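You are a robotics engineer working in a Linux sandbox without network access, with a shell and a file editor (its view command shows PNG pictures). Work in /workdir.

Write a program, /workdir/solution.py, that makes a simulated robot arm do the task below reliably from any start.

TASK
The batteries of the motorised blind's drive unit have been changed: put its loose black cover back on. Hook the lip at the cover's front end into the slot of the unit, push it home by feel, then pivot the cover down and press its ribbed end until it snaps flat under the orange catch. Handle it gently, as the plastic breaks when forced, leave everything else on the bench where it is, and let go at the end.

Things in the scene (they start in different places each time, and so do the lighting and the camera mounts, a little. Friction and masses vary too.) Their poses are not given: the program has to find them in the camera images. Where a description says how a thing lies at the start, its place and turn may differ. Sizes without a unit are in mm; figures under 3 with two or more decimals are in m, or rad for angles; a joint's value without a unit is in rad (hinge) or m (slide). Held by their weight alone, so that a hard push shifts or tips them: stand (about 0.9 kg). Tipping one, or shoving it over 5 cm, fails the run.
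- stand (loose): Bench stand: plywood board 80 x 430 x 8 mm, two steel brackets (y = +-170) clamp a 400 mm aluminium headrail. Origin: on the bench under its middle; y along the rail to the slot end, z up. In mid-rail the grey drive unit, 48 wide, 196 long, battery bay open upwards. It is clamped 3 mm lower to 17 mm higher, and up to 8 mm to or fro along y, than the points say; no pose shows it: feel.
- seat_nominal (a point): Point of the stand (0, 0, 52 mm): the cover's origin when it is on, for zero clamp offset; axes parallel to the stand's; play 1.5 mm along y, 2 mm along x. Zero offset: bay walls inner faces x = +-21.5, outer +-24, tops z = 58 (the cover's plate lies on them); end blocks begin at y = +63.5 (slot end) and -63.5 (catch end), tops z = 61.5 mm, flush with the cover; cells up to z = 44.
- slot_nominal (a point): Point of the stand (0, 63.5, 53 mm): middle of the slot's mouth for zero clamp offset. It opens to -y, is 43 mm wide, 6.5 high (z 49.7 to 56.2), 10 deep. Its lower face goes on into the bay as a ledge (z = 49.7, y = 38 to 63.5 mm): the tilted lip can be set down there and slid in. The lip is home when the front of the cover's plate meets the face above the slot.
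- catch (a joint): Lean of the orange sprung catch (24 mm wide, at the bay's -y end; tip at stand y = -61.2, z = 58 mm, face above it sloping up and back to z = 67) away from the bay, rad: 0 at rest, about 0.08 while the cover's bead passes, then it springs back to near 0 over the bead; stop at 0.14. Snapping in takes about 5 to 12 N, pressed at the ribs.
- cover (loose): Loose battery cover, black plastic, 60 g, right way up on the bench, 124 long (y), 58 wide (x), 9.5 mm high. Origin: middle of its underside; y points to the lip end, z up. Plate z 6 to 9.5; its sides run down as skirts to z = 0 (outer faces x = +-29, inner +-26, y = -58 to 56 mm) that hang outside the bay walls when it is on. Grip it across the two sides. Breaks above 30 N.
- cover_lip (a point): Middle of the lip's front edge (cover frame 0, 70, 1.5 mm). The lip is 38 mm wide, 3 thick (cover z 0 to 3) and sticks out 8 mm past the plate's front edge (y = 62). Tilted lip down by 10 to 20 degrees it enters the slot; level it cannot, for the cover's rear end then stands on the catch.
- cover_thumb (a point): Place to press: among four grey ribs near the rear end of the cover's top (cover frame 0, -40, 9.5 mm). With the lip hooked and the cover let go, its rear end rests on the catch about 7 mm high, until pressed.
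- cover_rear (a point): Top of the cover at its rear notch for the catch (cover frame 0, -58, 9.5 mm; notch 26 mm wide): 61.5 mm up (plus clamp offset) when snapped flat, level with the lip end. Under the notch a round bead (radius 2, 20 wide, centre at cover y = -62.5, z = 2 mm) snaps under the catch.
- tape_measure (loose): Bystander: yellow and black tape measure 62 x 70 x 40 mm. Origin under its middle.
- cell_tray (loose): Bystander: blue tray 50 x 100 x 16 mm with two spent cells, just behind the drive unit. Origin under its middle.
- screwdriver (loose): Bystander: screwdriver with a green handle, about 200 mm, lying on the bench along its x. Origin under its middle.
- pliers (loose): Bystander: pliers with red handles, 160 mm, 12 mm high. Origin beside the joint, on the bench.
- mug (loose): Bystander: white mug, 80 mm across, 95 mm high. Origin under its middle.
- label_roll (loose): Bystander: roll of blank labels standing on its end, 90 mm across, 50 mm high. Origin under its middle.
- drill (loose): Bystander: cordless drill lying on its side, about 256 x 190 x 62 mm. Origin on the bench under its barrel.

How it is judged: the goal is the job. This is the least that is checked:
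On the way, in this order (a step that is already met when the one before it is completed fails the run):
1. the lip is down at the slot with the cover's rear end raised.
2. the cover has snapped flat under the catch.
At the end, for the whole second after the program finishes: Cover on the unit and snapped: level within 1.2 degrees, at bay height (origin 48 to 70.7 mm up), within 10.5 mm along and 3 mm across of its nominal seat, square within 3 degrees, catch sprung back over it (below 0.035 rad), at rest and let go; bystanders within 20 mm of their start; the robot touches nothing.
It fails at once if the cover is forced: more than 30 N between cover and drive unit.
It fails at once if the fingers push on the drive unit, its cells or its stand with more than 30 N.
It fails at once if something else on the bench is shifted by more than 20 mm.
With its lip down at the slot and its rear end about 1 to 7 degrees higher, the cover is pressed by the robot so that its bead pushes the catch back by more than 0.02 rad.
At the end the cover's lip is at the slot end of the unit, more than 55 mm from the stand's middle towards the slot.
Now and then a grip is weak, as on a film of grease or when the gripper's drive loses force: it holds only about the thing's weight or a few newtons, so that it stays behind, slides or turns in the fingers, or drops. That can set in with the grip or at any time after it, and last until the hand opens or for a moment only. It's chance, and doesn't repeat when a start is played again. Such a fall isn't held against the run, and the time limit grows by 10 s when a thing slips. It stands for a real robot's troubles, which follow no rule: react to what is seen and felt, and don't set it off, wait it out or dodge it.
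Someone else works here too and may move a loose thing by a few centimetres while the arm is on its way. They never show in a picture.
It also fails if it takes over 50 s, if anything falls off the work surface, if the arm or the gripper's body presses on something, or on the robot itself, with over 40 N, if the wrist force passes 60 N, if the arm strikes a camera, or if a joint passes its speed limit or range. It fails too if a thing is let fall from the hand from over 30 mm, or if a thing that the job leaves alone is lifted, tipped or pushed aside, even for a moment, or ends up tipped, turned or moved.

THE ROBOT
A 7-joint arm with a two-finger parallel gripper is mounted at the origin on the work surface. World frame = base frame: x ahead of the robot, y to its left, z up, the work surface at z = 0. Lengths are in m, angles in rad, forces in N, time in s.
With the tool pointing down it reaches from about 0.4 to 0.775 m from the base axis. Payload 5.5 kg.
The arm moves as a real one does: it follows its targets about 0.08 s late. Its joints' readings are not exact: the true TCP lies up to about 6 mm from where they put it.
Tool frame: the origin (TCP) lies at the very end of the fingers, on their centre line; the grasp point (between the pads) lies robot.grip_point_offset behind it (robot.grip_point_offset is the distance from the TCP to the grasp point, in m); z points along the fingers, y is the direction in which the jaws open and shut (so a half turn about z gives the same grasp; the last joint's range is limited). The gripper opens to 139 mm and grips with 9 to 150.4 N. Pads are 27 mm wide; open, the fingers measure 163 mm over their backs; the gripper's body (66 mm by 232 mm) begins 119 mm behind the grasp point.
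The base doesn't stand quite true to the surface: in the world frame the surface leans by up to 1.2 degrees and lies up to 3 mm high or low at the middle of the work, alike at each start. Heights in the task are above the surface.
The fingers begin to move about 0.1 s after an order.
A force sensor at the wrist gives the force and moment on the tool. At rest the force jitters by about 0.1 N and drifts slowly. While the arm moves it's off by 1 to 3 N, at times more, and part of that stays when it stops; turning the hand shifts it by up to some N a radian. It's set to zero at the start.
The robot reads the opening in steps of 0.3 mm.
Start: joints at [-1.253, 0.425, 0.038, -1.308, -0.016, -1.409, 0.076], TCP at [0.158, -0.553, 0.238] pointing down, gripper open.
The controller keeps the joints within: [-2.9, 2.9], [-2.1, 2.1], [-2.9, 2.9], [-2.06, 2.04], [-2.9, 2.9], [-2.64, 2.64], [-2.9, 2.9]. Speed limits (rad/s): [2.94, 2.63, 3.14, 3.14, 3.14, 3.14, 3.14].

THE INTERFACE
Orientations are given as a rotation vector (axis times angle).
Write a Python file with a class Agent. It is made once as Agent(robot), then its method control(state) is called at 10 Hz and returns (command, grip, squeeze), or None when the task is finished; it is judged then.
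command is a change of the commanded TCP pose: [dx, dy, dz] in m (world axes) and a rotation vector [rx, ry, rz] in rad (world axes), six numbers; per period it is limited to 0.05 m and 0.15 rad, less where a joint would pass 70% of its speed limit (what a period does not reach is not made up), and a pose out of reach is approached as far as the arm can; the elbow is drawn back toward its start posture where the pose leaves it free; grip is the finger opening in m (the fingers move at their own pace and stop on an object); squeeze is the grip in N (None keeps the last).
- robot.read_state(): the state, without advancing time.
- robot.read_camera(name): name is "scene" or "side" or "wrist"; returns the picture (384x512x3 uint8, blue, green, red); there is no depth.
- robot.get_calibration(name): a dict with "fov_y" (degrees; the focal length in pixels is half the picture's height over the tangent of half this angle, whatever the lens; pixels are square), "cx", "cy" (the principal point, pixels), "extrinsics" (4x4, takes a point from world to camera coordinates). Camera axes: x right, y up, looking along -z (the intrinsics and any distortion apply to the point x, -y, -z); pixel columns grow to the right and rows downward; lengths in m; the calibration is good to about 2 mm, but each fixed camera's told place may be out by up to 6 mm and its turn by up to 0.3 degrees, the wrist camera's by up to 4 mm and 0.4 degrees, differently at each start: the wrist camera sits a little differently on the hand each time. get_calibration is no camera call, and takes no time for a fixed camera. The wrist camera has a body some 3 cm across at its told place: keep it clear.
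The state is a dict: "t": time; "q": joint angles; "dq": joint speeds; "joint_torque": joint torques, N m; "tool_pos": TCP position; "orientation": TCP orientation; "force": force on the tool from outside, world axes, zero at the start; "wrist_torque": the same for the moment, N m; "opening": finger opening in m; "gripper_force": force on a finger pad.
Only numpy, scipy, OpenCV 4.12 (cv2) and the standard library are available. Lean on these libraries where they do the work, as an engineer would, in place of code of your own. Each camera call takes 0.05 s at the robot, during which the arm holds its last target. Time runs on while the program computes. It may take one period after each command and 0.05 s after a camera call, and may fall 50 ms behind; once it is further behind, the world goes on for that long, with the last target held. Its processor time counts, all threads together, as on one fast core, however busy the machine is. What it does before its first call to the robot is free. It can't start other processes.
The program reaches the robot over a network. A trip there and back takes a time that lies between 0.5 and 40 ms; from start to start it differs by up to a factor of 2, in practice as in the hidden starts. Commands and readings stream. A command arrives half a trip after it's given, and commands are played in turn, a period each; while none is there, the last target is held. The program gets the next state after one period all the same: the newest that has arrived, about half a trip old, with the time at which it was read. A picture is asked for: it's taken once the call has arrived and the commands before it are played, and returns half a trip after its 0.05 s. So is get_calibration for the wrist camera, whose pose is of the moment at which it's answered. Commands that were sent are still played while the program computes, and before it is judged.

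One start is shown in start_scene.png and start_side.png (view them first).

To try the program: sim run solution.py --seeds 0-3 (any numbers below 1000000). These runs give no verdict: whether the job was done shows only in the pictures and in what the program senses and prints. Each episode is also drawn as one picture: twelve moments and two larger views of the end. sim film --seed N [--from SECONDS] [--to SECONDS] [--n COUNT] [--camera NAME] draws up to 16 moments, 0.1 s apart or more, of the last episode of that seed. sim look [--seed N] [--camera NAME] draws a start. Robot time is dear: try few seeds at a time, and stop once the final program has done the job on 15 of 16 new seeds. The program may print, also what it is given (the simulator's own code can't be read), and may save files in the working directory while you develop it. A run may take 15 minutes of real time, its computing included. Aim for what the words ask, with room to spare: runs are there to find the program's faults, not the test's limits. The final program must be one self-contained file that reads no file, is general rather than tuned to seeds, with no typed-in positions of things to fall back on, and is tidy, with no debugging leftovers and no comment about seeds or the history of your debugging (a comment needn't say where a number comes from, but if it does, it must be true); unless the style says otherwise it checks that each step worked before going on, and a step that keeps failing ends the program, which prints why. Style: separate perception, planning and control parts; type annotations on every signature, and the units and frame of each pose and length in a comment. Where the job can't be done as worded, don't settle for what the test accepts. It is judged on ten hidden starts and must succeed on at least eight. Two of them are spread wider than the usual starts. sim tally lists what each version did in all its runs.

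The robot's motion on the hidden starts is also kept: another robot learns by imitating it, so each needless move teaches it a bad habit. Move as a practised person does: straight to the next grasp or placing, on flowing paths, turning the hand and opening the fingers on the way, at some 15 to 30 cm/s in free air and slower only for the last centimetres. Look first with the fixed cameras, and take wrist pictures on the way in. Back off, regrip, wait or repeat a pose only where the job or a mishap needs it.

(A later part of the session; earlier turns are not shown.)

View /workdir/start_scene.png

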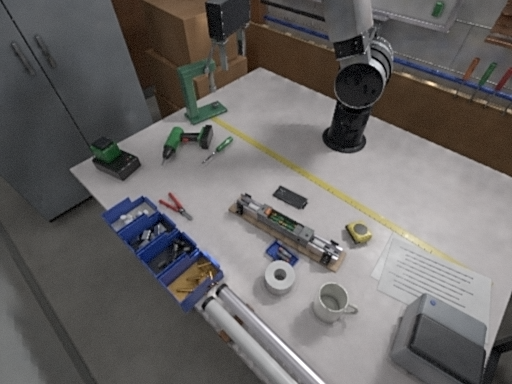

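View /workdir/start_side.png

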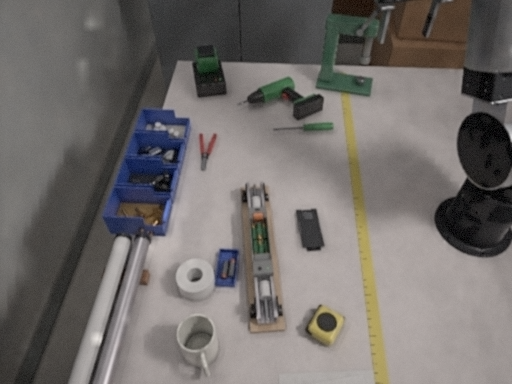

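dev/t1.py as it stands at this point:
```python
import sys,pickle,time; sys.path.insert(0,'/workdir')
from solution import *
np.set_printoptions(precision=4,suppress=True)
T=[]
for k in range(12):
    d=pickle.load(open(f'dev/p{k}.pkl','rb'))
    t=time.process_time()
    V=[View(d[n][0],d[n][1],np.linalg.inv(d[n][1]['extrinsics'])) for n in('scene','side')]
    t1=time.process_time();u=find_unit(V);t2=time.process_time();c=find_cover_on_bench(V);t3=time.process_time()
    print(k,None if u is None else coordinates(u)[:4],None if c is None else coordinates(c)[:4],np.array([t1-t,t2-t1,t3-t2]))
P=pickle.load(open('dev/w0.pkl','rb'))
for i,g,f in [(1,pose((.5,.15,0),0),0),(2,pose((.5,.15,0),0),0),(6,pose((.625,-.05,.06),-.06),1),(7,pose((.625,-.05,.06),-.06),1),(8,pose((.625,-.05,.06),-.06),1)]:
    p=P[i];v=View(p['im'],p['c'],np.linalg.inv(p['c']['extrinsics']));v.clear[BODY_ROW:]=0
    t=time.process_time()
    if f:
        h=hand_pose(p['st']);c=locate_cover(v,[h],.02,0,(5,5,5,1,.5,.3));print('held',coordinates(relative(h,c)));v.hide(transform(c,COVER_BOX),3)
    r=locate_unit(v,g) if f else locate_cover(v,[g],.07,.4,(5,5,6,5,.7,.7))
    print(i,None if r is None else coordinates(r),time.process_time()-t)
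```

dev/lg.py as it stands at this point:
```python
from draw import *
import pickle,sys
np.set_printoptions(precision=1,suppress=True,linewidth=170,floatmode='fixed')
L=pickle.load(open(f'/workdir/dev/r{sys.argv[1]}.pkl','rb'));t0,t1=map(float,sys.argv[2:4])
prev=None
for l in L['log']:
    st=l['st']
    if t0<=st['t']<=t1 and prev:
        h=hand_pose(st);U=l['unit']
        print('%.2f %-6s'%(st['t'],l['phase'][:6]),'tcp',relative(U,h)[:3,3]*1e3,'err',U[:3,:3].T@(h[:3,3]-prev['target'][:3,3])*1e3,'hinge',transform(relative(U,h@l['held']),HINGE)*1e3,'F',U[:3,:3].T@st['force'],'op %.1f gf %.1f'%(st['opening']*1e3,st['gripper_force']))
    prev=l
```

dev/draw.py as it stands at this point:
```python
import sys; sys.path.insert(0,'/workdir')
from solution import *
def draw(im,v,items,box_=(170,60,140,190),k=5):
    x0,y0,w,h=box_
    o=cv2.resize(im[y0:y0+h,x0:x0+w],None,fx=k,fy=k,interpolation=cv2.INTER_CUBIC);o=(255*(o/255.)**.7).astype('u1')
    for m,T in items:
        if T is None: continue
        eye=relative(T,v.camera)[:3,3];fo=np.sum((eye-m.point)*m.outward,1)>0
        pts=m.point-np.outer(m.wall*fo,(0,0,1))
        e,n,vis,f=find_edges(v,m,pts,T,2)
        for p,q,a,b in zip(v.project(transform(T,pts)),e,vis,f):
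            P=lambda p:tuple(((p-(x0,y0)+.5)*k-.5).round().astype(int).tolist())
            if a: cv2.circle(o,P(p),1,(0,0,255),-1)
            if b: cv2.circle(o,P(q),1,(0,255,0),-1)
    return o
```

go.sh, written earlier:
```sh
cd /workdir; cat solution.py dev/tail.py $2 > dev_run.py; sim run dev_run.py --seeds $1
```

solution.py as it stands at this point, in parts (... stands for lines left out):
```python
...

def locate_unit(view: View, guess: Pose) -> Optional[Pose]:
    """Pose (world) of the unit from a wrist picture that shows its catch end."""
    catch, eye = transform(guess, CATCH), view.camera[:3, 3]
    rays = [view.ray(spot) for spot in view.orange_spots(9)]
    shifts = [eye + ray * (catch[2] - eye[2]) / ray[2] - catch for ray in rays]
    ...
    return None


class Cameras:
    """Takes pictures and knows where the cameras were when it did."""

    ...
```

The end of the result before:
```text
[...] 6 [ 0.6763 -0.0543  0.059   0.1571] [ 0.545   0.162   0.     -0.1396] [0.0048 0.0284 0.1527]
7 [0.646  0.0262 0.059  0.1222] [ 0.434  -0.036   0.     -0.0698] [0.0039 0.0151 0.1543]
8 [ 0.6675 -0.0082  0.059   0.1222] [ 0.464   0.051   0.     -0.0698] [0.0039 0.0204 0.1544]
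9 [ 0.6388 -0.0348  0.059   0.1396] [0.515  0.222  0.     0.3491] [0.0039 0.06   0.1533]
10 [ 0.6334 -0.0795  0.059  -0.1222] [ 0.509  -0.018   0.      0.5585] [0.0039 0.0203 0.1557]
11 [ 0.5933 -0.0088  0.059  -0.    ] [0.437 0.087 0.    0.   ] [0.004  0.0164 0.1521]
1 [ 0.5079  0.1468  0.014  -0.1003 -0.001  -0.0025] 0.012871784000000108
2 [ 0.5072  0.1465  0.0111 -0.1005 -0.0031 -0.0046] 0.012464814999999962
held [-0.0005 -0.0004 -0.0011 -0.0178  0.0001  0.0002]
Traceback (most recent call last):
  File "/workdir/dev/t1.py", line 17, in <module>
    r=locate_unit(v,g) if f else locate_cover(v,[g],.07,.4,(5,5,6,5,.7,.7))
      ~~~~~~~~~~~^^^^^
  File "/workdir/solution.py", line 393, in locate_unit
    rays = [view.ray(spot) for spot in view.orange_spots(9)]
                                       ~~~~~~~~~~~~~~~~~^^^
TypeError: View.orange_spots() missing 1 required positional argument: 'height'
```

```bash
cd /workdir; python3 - <<'E'
s=open('solution.py').read()
a=s.index('    catch, eye = transform(guess, CATCH)'); b=s.index('class Cameras')
s=s[:a]+'''    catch = transform(guess, CATCH)
    shifts = [spot - catch for spot in view.orange_spots(12, catch[2])]
    fits = [fit_edges(view, UNIT_EDGES, pose(shift) @ guess, (5, 5, 8, 3, 0.7, 0.7), (5, 3, 2))
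            for shift in sorted(shifts, key=np.linalg.norm)[:3] if np.linalg.norm(shift) < 0.08]
    best = max(fits, key=lambda fit: fit.support, default=None)
    return best.pose if best and best.support > 0.6 else None


'''+s[b:]
open('solution.py','w').write(s)
E
python3 dev/t1.py | tail -6; sh dev/go.sh 0; python3 dev/lg.py 0 3 30
```

```text
held [-0.0005 -0.0004 -0.0011 -0.0178  0.0001  0.0002]
6 [ 0.6279 -0.0533  0.0691 -0.0726 -0.0159 -0.0212] 0.02211231499999977
held [-0.0003 -0.0002 -0.0028 -0.0236  0.0018  0.0007]
7 [ 0.6283 -0.0522  0.0669 -0.0732 -0.0076 -0.0176] 0.02212284500000017
held [-0.0007 -0.0002 -0.0016 -0.0146 -0.0012  0.0003]
8 [ 0.6277 -0.0548  0.0709 -0.0707 -0.0018 -0.0187] 0.019710671999999985
seed 0: ran (19.86 s, 0.16 s of it while the program computed)
  peaks (forces smoothed over 0.04 s; joint_speed as a share of its limit): {'wrist_N': 24.33, 'joint_speed': 0.27}
  printed:
      0.0 find_unit [619.01 -42.18  59.    -4.     0.     0.  ] cpu 0.028
      0.0 find_cover_on_bench [500. 144.   0.  -4.   0.   0.] cpu 0.152
    0.0 reach_for_cover held [ 0.  0.  0. -0.  0.  0.]
      3.5 locate_cover [507.71 146.73  12.43  -6.09   0.38  -0.16] cpu 0.011
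    3.5 pick held [ 0.  0.  0. -0.  0.  0.]
      7.0 locate_cover [507.88 146.56   5.49  -6.06  -0.    -0.07] cpu 0.009
    7.0 carry held [ 0.    0.08 -1.17  0.03  0.05 -0.02]
      8.6 locate_cover [619.23 -32.4  111.88  -3.9  -13.26   0.07] cpu 0.008
      8.6 locate_unit [628.33 -51.69  68.29  -4.16  -0.43  -1.2 ] cpu 0.012
    8.6 hook held [ 0.    0.08 -1.17  0.03  0.05 -0.02]
    12.2 pivot held [ 0.    0.08 -1.17  0.03  0.05 -0.02]
    13.2 press held [ 0.    0.08 -1.17  0.03  0.05 -0.02]
      13.6 locate_cover [629.55 -50.4   68.1   -4.07  -4.42  -1.16] cpu 0.008
      13.6 locate_unit [626.29 -50.5   73.1   -3.71  -0.55  -1.75] cpu 0.012
    saved r0
seed 0 drawn, picture: /workdir/pics/film_14_0.png
1 run
3.08 reach_ tcp [-160.2  109.1  116.8] err [ -8.6 -19.6  10.6] hinge [-162.2  171.1  122.7] F [1.2 1.7 1.3] op 78.1 gf 0.0
3.18 reach_ tcp [-150.7  132.2  105.6] err [ -8.0 -18.3  13.2] hinge [-152.0  194.2  111.6] F [ 0.4 -0.3  0.1] op 78.1 gf 0.0
3.28 reach_ tcp [-142.1  153.7   91.0] err [ -6.6 -14.3  16.4] hinge [-142.9  215.7   97.0] F [1.6 0.4 0.6] op 78.1 gf 0.0
3.38 reach_ tcp [-136.4  170.6   72.8] err [-4.1 -5.4 15.3] hinge [-136.9  232.6   78.8] F [-0.5  1.4 -1.8] op 78.1 gf 0.0
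3.48 pick   tcp [-133.9  178.0   56.0] err [-2.2  0.5 10.0] hinge [-134.2  240.0   62.0] F [ 0.8  2.4 -1.8] op 78.1 gf 0.0
3.65 pick   tcp [-132.8  177.3   45.2] err [-1.8 -0.4  3.3] hinge [-132.8  239.3   51.1] F [ 0.0  0.1 -0.3] op 78.1 gf 0.0
3.75 pick   tcp [-129.0  176.7   43.0] err [ 0.4 -1.7 11.6] hinge [-128.6  238.7   49.0] F [ 0.2 -0.5  1.6] op 78.1 gf 0.0
3.85 pick   tcp [-125.8  178.1   32.5] err [ 1.4 -1.3 17.8] hinge [-124.9  240.1   38.5] F [ 1.7 -0.2  2.0] op 78.1 gf 0.0
3.95 pick   tcp [-124.8  179.5   13.5] err [ 0.5 -0.7 20.4] hinge [-123.2  241.5   19.6] F [0.4 0.7 0.3] op 78.1 gf 0.0
4.05 pick   tcp [-124.4  180.0   -8.3] err [ 0.0 -0.6 15.5] hinge [-122.4  241.9   -2.3] F [ 0.8 -0.1 -0.6] op 78.1 gf 0.0
4.15 pick   tcp [-125.2  179.9  -25.8] err [-1.0 -0.8  8.6] hinge [-122.9  241.8  -19.9] F [ 0.6 -0.9 -2.1] op 78.1 gf 0.0
4.25 pick   tcp [-125.0  179.5  -35.5] err [-0.8 -1.2  3.1] hinge [-122.7  241.5  -29.7] F [ 0.5 -0.9 -1.1] op 78.1 gf 0.0
4.35 pick   tcp [-124.6  179.7  -38.4] err [-0.5 -1.0  0.9] hinge [-122.3  241.7  -32.6] F [ 0.6 -0.1 -1.0] op 78.1 gf 0.0
4.45 pick   tcp [-124.3  179.8  -38.2] err [-0.1 -0.9  1.8] hinge [-122.0  241.8  -32.3] F [ 0.4  0.1 -0.3] op 78.1 gf 0.0
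4.55 pick   tcp [-123.5  180.3  -38.1] err [ 0.7 -0.4  2.6] hinge [-121.2  242.2  -32.1] F [0.7 0.2 0.2] op 78.1 gf 0.0
4.65 pick   tcp [-123.7  180.3  -39.2] err [ 0.5 -0.4  2.2] hinge [-121.4  242.2  -33.3] F [ 0.6 -0.0 -0.1] op 78.1 gf 0.0
4.75 pick   tcp [-124.1  180.2  -40.6] err [ 0.1 -0.5  1.5] hinge [-121.8  242.2  -34.6] F [ 0.3 -0.4  0.1] op 78.1 gf 0.0
4.85 pick   tcp [-124.2  180.2  -41.6] err [ 0.0 -0.5  1.2] hinge [-121.9  242.2  -35.7] F [ 0.4 -0.3 -0.2] op 78.1 gf 0.0
4.95 pick   tcp [-124.2  180.2  -42.3] err [ 0.0 -0.5  1.2] hinge [-121.9  242.2  -36.4] F [ 0.5  0.1 -0.0] op 78.1 gf 0.0
5.05 pick   tcp [-124.1  180.3  -43.0] err [ 0.1 -0.4  1.2] hinge [-121.9  242.2  -37.1] F [ 0.3 -0.1 -0.1] op 78.1 gf 0.0
5.15 pick   tcp [-124.1  180.2  -43.7] err [ 0.1 -0.4  1.2] hinge [-121.9  242.2  -37.8] F [ 0.0 -0.2 -0.3] op 78.1 gf 0.0
5.25 pick   tcp [-124.1  180.3  -44.4] err [ 0.1 -0.4  1.2] hinge [-121.9  242.2  -38.5] F [ 0.4 -0.5  0.1] op 78.1 gf 0.0
5.35 pick   tcp [-124.2  180.2  -45.1] err [ 0.0 -0.5  1.1] hinge [-121.9  242.2  -39.2] F [0.5 0.0 0.2] op 78.1 gf 0.0
5.45 pick   tcp [-124.2  180.3  -45.8] err [ 0.0 -0.4  1.1] hinge [-121.9  242.3  -39.9] F [ 0.3 -0.1  0.0] op 78.1 gf 0.0
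5.55 pick   tcp [-124.1  180.3  -46.5] err [ 0.1 -0.4  1.1] hinge [-121.9  242.2  -40.6] F [ 0.4 -0.0  0.3] op 78.1 gf 0.0
5.65 pick   tcp [-124.1  180.2  -47.2] err [ 0.1 -0.5  1.2] hinge [-121.9  242.2  -41.3] F [ 0.2 -0.0  0.2] op 78.1 gf 0.0
5.75 pick   tcp [-124.1  180.2  -47.9] err [ 0.1 -0.4  1.2] hinge [-121.9  242.2  -42.0] F [ 0.5 -0.2  0.0] op 78.1 gf 0.0
5.85 pick   tcp [-124.1  180.3  -48.6] err [ 0.1 -0.4  1.1] hinge [-121.9  242.2  -42.7] F [ 0.5 -0.1 -0.1] op 78.1 gf 0.0
5.95 pick   tcp [-124.1  180.3  -49.3] err [ 0.1 -0.4  1.2] hinge [-121.9  242.2  -43.4] F [ 0.7 -0.1  0.1] op 78.1 gf 0.0
6.05 pick   tcp [-124.1  180.2  -50.0] err [ 0.1 -0.5  1.1] hinge [-121.9  242.2  -44.1] F [ 0.4 -0.0 -0.0] op 78.1 gf 0.0
6.15 pick   tcp [-124.1  180.3  -50.7] err [ 0.1 -0.4  1.2] hinge [-121.9  242.2  -44.8] F [ 0.4  0.0 -0.0] op 78.1 gf 0.0
6.25 pick   tcp [-124.2  180.3  -51.5] err [ 0.0 -0.4  1.1] hinge [-121.9  242.2  -45.5] F [ 0.3 -0.1  0.0] op 78.1 gf 0.0
6.35 pick   tcp [-124.1  180.3  -52.1] err [ 0.1 -0.4  1.2] hinge [-121.9  242.2  -46.2] F [ 0.4 -0.0  0.2] op 78.1 gf 0.0
6.45 pick   tcp [-124.1  180.3  -52.8] err [ 0.1 -0.4  1.1] hinge [-121.9  242.3  -46.9] F [0.4 0.1 0.0] op 78.1 gf 0.0
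6.55 pick   tcp [-124.1  180.3  -53.5] err [ 0.1 -0.4  1.2] hinge [-121.9  242.2  -47.6] F [ 0.2 -0.3 -0.0] op 78.1 gf 0.0
6.65 pick   tcp [-124.1  180.2  -53.9] err [ 0.1 -0.5  1.4] hinge [-121.8  242.2  -48.0] F [-7.8 -0.5 23.9] op 78.1 gf 11.9
6.75 pick   tcp [-124.0  180.3  -53.8] err [ 0.2 -0.4 -0.4] hinge [-121.7  242.2  -47.9] F [-5.2 -1.5  8.1] op 77.8 gf 4.0
6.85 pick   tcp [-123.4  180.7  -53.2] err [ 0.8 -0.0  0.2] hinge [-121.1  242.6  -47.3] F [ 0.8 -0.0  0.2] op 62.0 gf 0.0
6.95 pick   tcp [-123.5  180.6  -52.8] err [ 0.7 -0.1  0.6] hinge [-121.3  242.6  -46.9] F [ 0.2  0.1 -0.6] op 57.7 gf 20.0
7.05 carry  tcp [-123.7  180.5  -57.8] err [ 0.5 -0.2  0.7] hinge [-121.5  242.5  -53.0] F [ 0.4 -0.1 -0.7] op 57.7 gf 20.0
7.22 carry  tcp [-124.8  180.1  -57.4] err [-0.7 -0.6 -4.8] hinge [-122.6  242.1  -52.6] F [ 0.1  0.4 -2.0] op 57.7 gf 20.0
7.32 carry  tcp [-126.2  179.4  -51.7] err [ -2.0  -1.2 -12.3] hinge [-123.9  241.5  -47.0] F [ 0.4  0.2 -2.8] op 57.7 gf 20.0
7.42 carry  tcp [-125.9  179.4  -36.7] err [ -1.9  -1.0 -18.0] hinge [-123.6  241.4  -32.1] F [-0.7  0.3 -2.0] op 57.7 gf 20.0
7.52 carry  tcp [-124.6  179.1  -14.1] err [ -2.1   0.8 -21.8] hinge [-122.4  241.1   -9.5] F [ 0.4 -0.2 -2.1] op 57.7 gf 20.0
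7.62 carry  tcp [-121.6  177.5   13.2] err [ -5.0   7.3 -19.4] hinge [-119.6  239.6   17.6] F [-0.8  1.1 -1.3] op 57.7 gf 20.0
7.72 carry  tcp [-112.8  169.0   38.4] err [-9.4 16.8 -8.6] hinge [-111.1  231.1   42.0] F [-1.3  2.5  1.4] op 57.7 gf 20.0
7.82 carry  tcp [-98.4 151.2  53.3] err [-10.4  20.5   1.3] hinge [-96.8 213.4  55.3] F [0.5 2.0 1.5] op 57.7 gf 20.0
7.92 carry  tcp [-83.1 129.0  57.3] err [-11.0  20.2   4.0] hinge [-81.7 191.3  57.3] F [-0.1  2.1  1.7] op 57.7 gf 20.0
8.02 carry  tcp [-68.1 106.5  56.6] err [-11.9  19.5   3.4] hinge [-67.0 168.7  54.3] F [-0.2 -1.1 -1.4] op 57.7 gf 20.0
8.12 carry  tcp [-52.6  84.4  55.5] err [-12.3  19.4   3.0] hinge [-51.8 146.5  51.1] F [-0.4  0.4 -0.3] op 57.7 gf 20.0
8.22 carry  tcp [-36.8  62.6  54.6] err [-12.2  19.1   3.2] hinge [-36.2 124.5  48.1] F [-0.5  0.6 -0.5] op 57.7 gf 20.0
8.32 carry  tcp [-21.9  41.8  53.2] err [-9.8 15.7  2.8] hinge [-21.6 103.5  44.8] F [ 0.8 -1.5 -0.8] op 57.7 gf 20.0
8.42 carry  tcp [-10.6  25.2  51.3] err [-6.5 10.1  1.6] hinge [-10.4  86.7  41.3] F [ 0.9 -1.3 -0.6] op 57.7 gf 20.0
8.52 carry  tcp [-3.7 14.5 49.9] err [-3.7  5.1  0.5] hinge [-3.6 75.8 39.0] F [ 0.6 -0.3 -1.5] op 57.7 gf 20.0
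8.62 hook   tcp [-9.5 18.2 45.7] err [-0.5  0.3  0.2] hinge [-9.9 79.5 34.7] F [ 1.3 -1.6 -1.7] op 57.7 gf 20.0
8.78 hook   tcp [-9.2 17.4 46.1] err [-1.2  2.8  1.8] hinge [-9.6 78.7 35.1] F [ 0.1  0.6 -0.8] op 57.7 gf 20.0
8.88 hook   tcp [-6.7 14.0 45.1] err [-1.5  7.7  4.6] hinge [-7.2 75.3 34.1] F [ 0.2  1.3 -1.0] op 57.7 gf 20.0
8.98 hook   tcp [-3.4  5.1 41.9] err [-1.5  9.0  7.9] hinge [-3.7 66.4 30.7] F [0.2 0.1 0.7] op 57.7 gf 20.0
9.08 hook   tcp [-1.0 -5.6 35.0] err [-0.8  3.5  8.2] hinge [-1.0 55.6 23.6] F [-0.3 -2.2 -0.0] op 57.7 gf 20.0
9.18 hook   tcp [ -0.7 -11.1  27.1] err [-0.7 -1.5  3.7] hinge [-0.6 50.1 15.6] F [ 0.5 -1.8 -1.9] op 57.7 gf 20.0
9.28 hook   tcp [ -0.8 -11.3  22.9] err [-0.8 -1.7  0.2] hinge [-0.8 49.9 11.4] F [ 0.4 -0.2 -1.9] op 57.7 gf 20.0
9.38 hook   tcp [ -0.2 -10.9  22.4] err [-0.2 -1.3  0.4] hinge [-0.2 50.2 10.9] F [ 0.5 -0.1 -1.0] op 57.7 gf 20.0
9.48 hook   tcp [  0.2 -10.7  22.4] err [ 0.2 -1.0  1.1] hinge [ 0.2 50.5 10.9] F [ 0.4 -0.1 -0.9] op 57.7 gf 20.0
9.58 hook   tcp [  0.4 -10.4  22.2] err [ 0.4 -0.8  1.5] hinge [ 0.3 50.8 10.7] F [ 0.4 -0.1 -1.0] op 57.7 gf 20.0
9.68 hook   tcp [  0.5 -10.3  21.9] err [ 0.5 -0.7  1.8] hinge [ 0.4 50.8 10.4] F [ 0.6 -0.2 -0.8] op 57.7 gf 20.0
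9.78 hook   tcp [  0.3 -10.2  21.0] err [ 0.3 -0.5  1.5] hinge [ 0.3 51.0  9.5] F [ 0.3 -0.2 -1.0] op 57.7 gf 20.0
9.88 hook   tcp [  0.2 -10.1  20.2] err [ 0.2 -0.5  1.3] hinge [ 0.2 51.1  8.7] F [ 0.3 -0.3 -1.1] op 57.7 gf 20.0
9.98 hook   tcp [  0.1 -10.1  19.4] err [ 0.1 -0.5  1.1] hinge [ 0.1 51.1  7.9] F [ 0.1 -0.1 -1.1] op 57.7 gf 20.0
10.08 hook   tcp [  0.1 -10.1  18.8] err [ 0.1 -0.5  1.1] hinge [ 0.1 51.1  7.3] F [ 0.4  0.0 -0.9] op 57.7 gf 20.0
10.18 hook   tcp [  0.1 -10.1  18.2] err [ 0.1 -0.4  1.1] hinge [ 0.1 51.1  6.7] F [ 0.4  0.1 -1.0] op 57.7 gf 20.0
10.28 hook   tcp [  0.1 -10.1  17.6] err [ 0.1 -0.4  1.1] hinge [ 0.1 51.1  6.1] F [ 0.3 -0.2 -1.0] op 57.7 gf 20.0
10.38 hook   tcp [  0.1 -10.0  17.0] err [ 0.1 -0.4  1.1] hinge [ 0.1 51.2  5.5] F [ 0.3 -0.2 -1.1] op 57.7 gf 20.0
10.48 hook   tcp [  0.1 -10.1  16.4] err [ 0.1 -0.5  1.1] hinge [ 0.1 51.1  4.9] F [ 0.6 -0.1 -1.0] op 57.7 gf 20.0
10.58 hook   tcp [  0.1 -10.1  15.8] err [ 0.1 -0.4  1.1] hinge [ 0.1 51.1  4.3] F [ 0.3 -0.2 -0.9] op 57.7 gf 20.0
10.68 hook   tcp [  0.1 -10.1  15.2] err [ 0.1 -0.4  1.1] hinge [ 0.1 51.1  3.7] F [ 0.6 -0.1 -0.7] op 57.7 gf 20.0
10.78 hook   tcp [  0.0 -10.1  14.6] err [ 0.0 -0.4  1.1] hinge [ 0.0 51.1  3.1] F [ 0.1 -0.3 -0.8] op 57.7 gf 20.0
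10.88 hook   tcp [  0.1 -10.0  14.0] err [ 0.1 -0.4  1.1] hinge [ 0.1 51.2  2.5] F [ 0.3 -0.2 -0.7] op 57.7 gf 20.0
10.98 hook   tcp [  0.1 -10.1  13.5] err [ 0.1 -0.5  1.2] hinge [ 0.1 51.1  2.0] F [ 0.3 -0.1  0.7] op 57.7 gf 20.0
11.08 hook   tcp [  0.1 -10.0  13.1] err [ 0.1 -1.9  0.8] hinge [ 0.1 51.2  1.6] F [ 0.5 -1.5  2.0] op 57.7 gf 20.0
11.18 hook   tcp [-0.0 -8.8 12.8] err [-0.0 -2.2  0.5] hinge [-0.0 52.4  1.3] F [ 0.3 -1.1  3.0] op 57.7 gf 20.0
11.28 hook   tcp [ 0.2 -7.2 12.8] err [ 0.2 -2.1  0.5] hinge [ 0.2 54.0  1.3] F [ 0.3 -1.3  3.6] op 57.7 gf 20.0
11.38 hook   tcp [ 0.3 -5.6 12.9] err [ 0.3 -2.0  0.6] hinge [ 0.3 55.6  1.4] F [ 0.5 -1.4  3.1] op 57.7 gf 20.0
11.48 hook   tcp [ 0.1 -4.1 12.9] err [ 0.1 -2.0  0.6] hinge [ 0.1 57.1  1.4] F [ 0.6 -1.1  2.6] op 57.7 gf 20.0
11.58 hook   tcp [ 0.1 -2.9 12.9] err [ 0.1 -1.2  0.6] hinge [ 0.1 58.3  1.4] F [ 0.5 -0.9  3.0] op 57.7 gf 20.0
11.68 hook   tcp [ 0.1 -2.3 13.0] err [ 0.1 -1.2  0.7] hinge [ 0.2 58.9  1.5] F [ 0.7 -1.4  3.3] op 57.7 gf 20.0
11.78 hook   tcp [ 0.1 -1.9 13.0] err [ 0.1 -1.2  0.7] hinge [ 0.1 59.3  1.5] F [ 0.8 -1.4  3.0] op 57.7 gf 20.0
11.88 hook   tcp [ 0.1 -1.3 13.0] err [ 0.1 -1.2  0.7] hinge [ 0.1 59.9  1.5] F [ 0.5 -1.4  2.8] op 57.7 gf 20.0
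11.98 hook   tcp [ 0.1 -0.7 12.9] err [ 0.0 -1.1  0.6] hinge [ 0.1 60.5  1.4] F [ 0.8 -1.2  3.1] op 57.7 gf 20.0
12.08 hook   tcp [ 0.1 -0.0 12.9] err [ 0.1 -0.9  0.6] hinge [ 0.1 61.2  1.4] F [ 0.8 -1.3  3.1] op 57.7 gf 20.0
12.18 pivot  tcp [ 0.1  0.4 12.9] err [ 0.1 -1.0  0.6] hinge [ 0.1 61.6  1.4] F [ 1.1 -3.3  3.4] op 57.7 gf 20.0
12.28 pivot  tcp [-0.2  1.0 12.3] err [-0.2 -0.1  1.4] hinge [-0.3 62.3  1.0] F [ 1.8 -5.3  4.8] op 57.7 gf 20.0
12.38 pivot  tcp [-0.6  1.9  9.9] err [-0.6  1.0  0.4] hinge [-0.7 63.4 -0.0] F [ 1.3 -4.1  4.1] op 57.7 gf 20.0
12.48 pivot  tcp [-0.6  1.6  8.7] err [-0.6  0.8  0.7] hinge [-0.6 63.3  0.3] F [-0.3 -0.7  2.9] op 57.7 gf 20.0
12.58 pivot  tcp [-0.3  1.2  8.0] err [-0.3  0.6  1.3] hinge [-0.3 63.1  1.1] F [0.1 0.4 0.5] op 57.7 gf 20.0
12.68 pivot  tcp [-0.1  0.7  6.8] err [-0.1  0.2  1.6] hinge [-0.0 62.8  1.4] F [ 0.2 -0.2 -0.1] op 57.7 gf 20.0
12.78 pivot  tcp [-0.1  0.3  5.4] err [-0.1 -0.1  1.5] hinge [-0.1 62.4  1.3] F [-0.1  0.4  0.5] op 57.7 gf 20.0
12.88 pivot  tcp [-0.0  0.1  4.0] err [-0.0 -0.2  1.6] hinge [ 0.0 62.3  1.3] F [-0.0  0.5  1.0] op 57.7 gf 20.0
12.98 pivot  tcp [0.0 0.1 2.6] err [ 0.0 -0.2  1.7] hinge [ 0.0 62.4  1.4] F [-0.0  0.8  4.0] op 57.7 gf 20.0
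13.08 pivot  tcp [ 0.3 -0.8  2.0] err [ 0.3 -1.2  1.0] hinge [ 0.5 61.4  1.8] F [0.9 2.3 3.6] op 57.7 gf 20.0
13.18 press  tcp [ 0.2 -1.5  1.9] err [ 0.2 -1.9  1.0] hinge [ 0.3 60.7  1.8] F [ 0.2 -0.5  0.2] op 67.4 gf 0.0
13.28 press  tcp [ 0.2 -0.3  1.9] err [ 0.1 -0.6 -1.8] hinge [ 0.2 62.0  1.8] F [ 0.6 -0.1 -0.8] op 69.7 gf 0.0
13.38 press  tcp [-0.9  0.4  4.1] err [-1.1  0.1 -6.8] hinge [-0.9 62.6  4.0] F [ 0.2  0.1 -1.8] op 70.0 gf 0.0
13.48 press  tcp [-0.4  0.1 11.6] err [-0.7 -0.1 -6.6] hinge [-0.4 62.4 11.5] F [-0.4  0.4 -0.3] op 70.0 gf 0.0
13.58 press  tcp [ 1.0 -0.0 19.8] err [ 0.6 -0.2 -1.2] hinge [ 1.0 62.2 19.6] F [ 0.6 -0.1  1.0] op 70.0 gf 0.0
13.75 press  tcp [ 0.8  0.0 23.0] err [0.4 4.1 0.5] hinge [ 0.6 62.3 23.0] F [ 0.1  1.5 -0.1] op 70.0 gf 0.0
13.85 press  tcp [ 0.2 -3.7 23.5] err [-0.2  6.9 -1.2] hinge [ 0.0 58.6 24.2] F [-0.2  1.1 -0.0] op 54.0 gf 0.0
13.95 press  tcp [  0.1 -11.7  25.0] err [-0.3  5.5 -1.4] hinge [ 0.1 50.6 26.6] F [-0.6 -0.3  0.2] op 26.4 gf 0.0
14.05 press  tcp [  0.3 -20.0  26.9] err [-0.1  3.9 -0.5] hinge [ 0.5 42.2 29.5] F [0.0 0.2 0.2] op 4.3 gf 0.0
14.15 press  tcp [  0.5 -27.0  28.3] err [0.2 3.7 1.2] hinge [ 0.8 35.2 31.9] F [ 0.2  0.9 -0.0] op 0.6 gf 0.0
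14.25 press  tcp [  1.3 -33.5  28.5] err [1.1 2.5 5.3] hinge [ 1.6 28.6 33.0] F [ 0.8 -0.7  0.9] op 0.6 gf 0.0
14.35 press  tcp [  0.3 -38.6  24.6] err [ 0.2 -1.8  5.5] hinge [ 0.7 23.5 29.7] F [-0.1 -1.5  0.1] op 0.6 gf 0.0
14.45 press  tcp [ -0.1 -39.1  20.0] err [-0.2 -2.3  1.6] hinge [ 0.3 23.0 25.2] F [ 0.5  0.3 -1.1] op 0.6 gf 0.0
14.55 press  tcp [ -0.3 -37.8  18.3] err [-0.4 -1.0  0.6] hinge [-0.0 24.2 23.5] F [ 0.4 -0.0 -0.4] op 0.6 gf 0.0
14.65 press  tcp [  0.1 -36.8  18.0] err [ 0.1 -0.1  1.0] hinge [ 0.3 25.2 23.3] F [ 0.3 -0.1  0.0] op 0.6 gf 0.0
14.75 press  tcp [  0.3 -36.5  17.7] err [0.2 0.2 1.1] hinge [ 0.4 25.5 23.0] F [ 0.3 -0.1 -0.0] op 0.6 gf 0.0
14.85 press  tcp [  0.4 -36.4  17.4] err [0.3 0.4 1.3] hinge [ 0.5 25.7 22.7] F [ 0.3 -0.1 -0.1] op 0.6 gf 0.0
14.95 press  tcp [  0.3 -36.3  17.1] err [0.3 0.4 1.3] hinge [ 0.5 25.7 22.4] F [ 0.3 -0.2 -0.0] op 0.6 gf 0.0
15.05 press  tcp [  0.3 -36.6  16.5] err [0.3 0.2 1.1] hinge [ 0.4 25.5 21.8] F [ 0.3 -0.2  0.2] op 0.6 gf 0.0
15.15 press  tcp [  0.2 -36.9  15.9] err [ 0.2 -0.1  1.0] hinge [ 0.3 25.2 21.2] F [0.0 0.1 0.0] op 0.6 gf 0.0
15.25 press  tcp [  0.1 -37.0  15.5] err [ 0.1 -0.2  0.9] hinge [ 0.3 25.0 20.7] F [0.4 0.0 0.1] op 0.6 gf 0.0
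15.35 press  tcp [  0.1 -37.1  15.1] err [ 0.1 -0.4  0.9] hinge [ 0.3 24.9 20.4] F [ 0.4 -0.2 -0.0] op 0.6 gf 0.0
15.45 press  tcp [  0.1 -37.2  14.7] err [ 0.1 -0.5  0.9] hinge [ 0.3 24.8 20.0] F [0.5 0.0 0.2] op 0.6 gf 0.0
15.55 press  tcp [  0.0 -37.2  14.3] err [ 0.1 -0.5  0.9] hinge [ 0.3 24.8 19.5] F [ 0.3 -0.4 -0.1] op 0.6 gf 0.0
15.65 press  tcp [  0.0 -37.2  13.9] err [ 0.1 -0.5  0.9] hinge [ 0.2 24.8 19.2] F [ 0.6 -0.3 -0.1] op 0.6 gf 0.0
15.75 press  tcp [  0.1 -37.2  13.5] err [ 0.1 -0.4  0.9] hinge [ 0.3 24.9 18.8] F [ 0.7 -0.1 -0.0] op 0.6 gf 0.0
15.85 press  tcp [  0.0 -37.2  13.1] err [ 0.1 -0.4  1.0] hinge [ 0.2 24.9 18.4] F [0.4 0.1 1.1] op 0.6 gf 0.6
15.95 press  tcp [  0.1 -37.2  12.8] err [ 0.1 -0.4  1.0] hinge [ 0.3 24.8 18.0] F [0.4 0.2 1.3] op 0.6 gf 0.6
16.05 press  tcp [  0.1 -37.2  12.4] err [ 0.1 -0.4  1.0] hinge [ 0.3 24.9 17.7] F [ 0.5 -0.1  1.5] op 0.6 gf 0.7
16.15 press  tcp [  0.1 -37.3  12.0] err [ 0.1 -0.5  1.0] hinge [ 0.3 24.8 17.2] F [ 0.6 -0.0  1.5] op 0.6 gf 0.8
16.25 press  tcp [  0.1 -37.2  11.6] err [ 0.1 -0.5  1.0] hinge [ 0.3 24.8 16.8] F [ 0.6 -0.2  1.7] op 0.6 gf 0.9
16.35 press  tcp [  0.0 -37.3  11.1] err [ 0.1 -0.5  1.0] hinge [ 0.2 24.8 16.4] F [ 0.5 -0.3  2.3] op 0.6 gf 1.1
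16.45 press  tcp [ -0.0 -37.2  10.8] err [ 0.1 -0.5  1.0] hinge [ 0.2 24.8 16.0] F [ 0.3 -0.4  2.9] op 0.6 gf 1.4
16.55 press  tcp [ -0.0 -37.3  10.3] err [ 0.1 -0.5  0.9] hinge [ 0.2 24.8 15.6] F [ 0.5 -0.4  1.5] op 0.6 gf 0.7
16.65 press  tcp [ -0.1 -37.2   9.8] err [-0.0 -0.5  0.8] hinge [ 0.1 24.8 15.1] F [ 0.6 -0.3  0.6] op 0.6 gf 0.2
16.75 press  tcp [ -0.2 -37.1   9.4] err [-0.0 -0.4  0.8] hinge [ 0.0 25.0 14.6] F [ 0.4 -0.2  0.4] op 0.6 gf 0.2
16.85 press  tcp [ -0.1 -37.1   9.0] err [-0.0 -0.4  0.8] hinge [ 0.1 24.9 14.3] F [ 0.5 -0.2  0.4] op 0.6 gf 0.2
16.95 press  tcp [ -0.2 -37.1   8.6] err [-0.0 -0.4  0.9] hinge [ 0.0 25.0 13.9] F [ 0.5 -0.3 -0.0] op 0.6 gf 0.0
17.05 press  tcp [ -0.2 -37.0   8.2] err [-0.0 -0.3  0.8] hinge [ 0.0 25.0 13.5] F [ 0.5 -0.2  0.1] op 0.6 gf 0.0
17.15 press  tcp [ -0.2 -37.1   7.8] err [ 0.0 -0.4  0.8] hinge [ 0.1 24.9 13.1] F [0.3 0.0 0.3] op 0.6 gf 0.0
17.25 press  tcp [ -0.1 -37.1   7.5] err [ 0.0 -0.4  0.9] hinge [ 0.1 25.0 12.7] F [ 0.2 -0.1  0.1] op 0.6 gf 0.0
17.35 press  tcp [ -0.1 -37.1   7.1] err [ 0.1 -0.4  0.9] hinge [ 0.1 24.9 12.4] F [ 0.4 -0.1 -0.1] op 0.6 gf 0.0
17.45 press  tcp [ -0.1 -37.1   6.7] err [ 0.0 -0.4  0.9] hinge [ 0.1 24.9 12.0] F [ 0.3 -0.2 -0.1] op 0.6 gf 0.0
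17.55 press  tcp [ -0.1 -37.1   6.3] err [ 0.1 -0.4  0.9] hinge [ 0.1 24.9 11.6] F [ 0.4 -0.0 -0.2] op 0.6 gf 0.0
17.65 press  tcp [ -0.1 -37.1   5.9] err [ 0.1 -0.4  0.9] hinge [ 0.1 24.9 11.2] F [-0.1 -0.1  3.4] op 0.6 gf 1.8
17.75 press  tcp [ -0.1 -37.2   5.9] err [ 0.1 -0.5  1.3] hinge [ 0.1 24.8 11.1] F [-1.6  0.6  8.5] op 0.6 gf 4.3
17.85 press  tcp [ -0.1 -37.2   5.8] err [ 0.2 -0.5  1.6] hinge [ 0.1 24.9 11.0] F [-2.8  1.2 13.6] op 0.6 gf 6.8
17.95 press  tcp [ -0.0 -37.2   5.8] err [ 0.2 -0.5  2.0] hinge [ 0.2 24.8 11.0] F [-4.0  1.5 19.1] op 0.6 gf 9.5
18.05 press  tcp [ -0.0 -37.2   5.8] err [ 0.1 -0.5 -2.4] hinge [ 0.2 24.9 11.0] F [-2.3  1.4 15.6] op 0.6 gf 8.0
18.15 press  tcp [ -1.6 -37.3   8.6] err [ -1.7  -0.5 -11.1] hinge [-1.3 24.8 13.8] F [-0.9 -0.4 -2.7] op 0.6 gf 0.0
18.25 press  tcp [ -1.6 -36.8  20.0] err [ -2.0   0.1 -13.8] hinge [-1.4 25.3 25.3] F [-0.9 -1.0 -1.9] op 0.6 gf 0.0
18.35 press  tcp [  0.3 -36.4  36.4] err [ -0.4   0.6 -11.5] hinge [ 0.5 25.6 41.8] F [1.1 0.2 1.2] op 0.6 gf 0.0
18.45 press  tcp [  1.6 -36.9  51.8] err [ 0.7  0.2 -7.6] hinge [ 1.8 25.2 57.1] F [-0.1  0.0  1.0] op 0.6 gf 0.0
18.55 press  tcp [  2.2 -37.3  62.1] err [ 1.2 -0.1 -1.6] hinge [ 2.3 24.8 67.4] F [ 0.1 -0.0  2.2] op 0.6 gf 0.0
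```

View /workdir/pics/film_14_0.png

```bash
cd /workdir; cat > dev/show.py <<'E'
from draw import *
import pickle,sys
O=[]
for r in sys.argv[1:]:
  L=pickle.load(open(f'/workdir/dev/r{r}.pkl','rb'));row=[]
  for i,p in enumerate(L['pics']):
    if p['cal']['fov_y']<69: continue
    v=View(p['im'],p['cal'],p['cam'])
    it=[(COVER_EDGES if n=='locate_cover' else UNIT_EDGES,T) for j,n,a,T in L['ev'] if j==i and n.startswith('locate')]
    k=5 if len(sys.argv)==2 else 3
    o=draw(p['im'],v,it,(185,20,100,225),k);cv2.putText(o,f"r{r} {p['t']:.1f} {p['phase']}",(2,14),0,.5,(255,0,0));row.append(o)
  O.append(np.hstack(row[:7]))
w=max(o.shape[1] for o in O)
cv2.imwrite('/workdir/dev/a.png',np.vstack([np.pad(o,((0,0),(0,w-o.shape[1]),(0,0))) for o in O]))
E
python3 dev/show.py 0
```

View /workdir/dev/a.png

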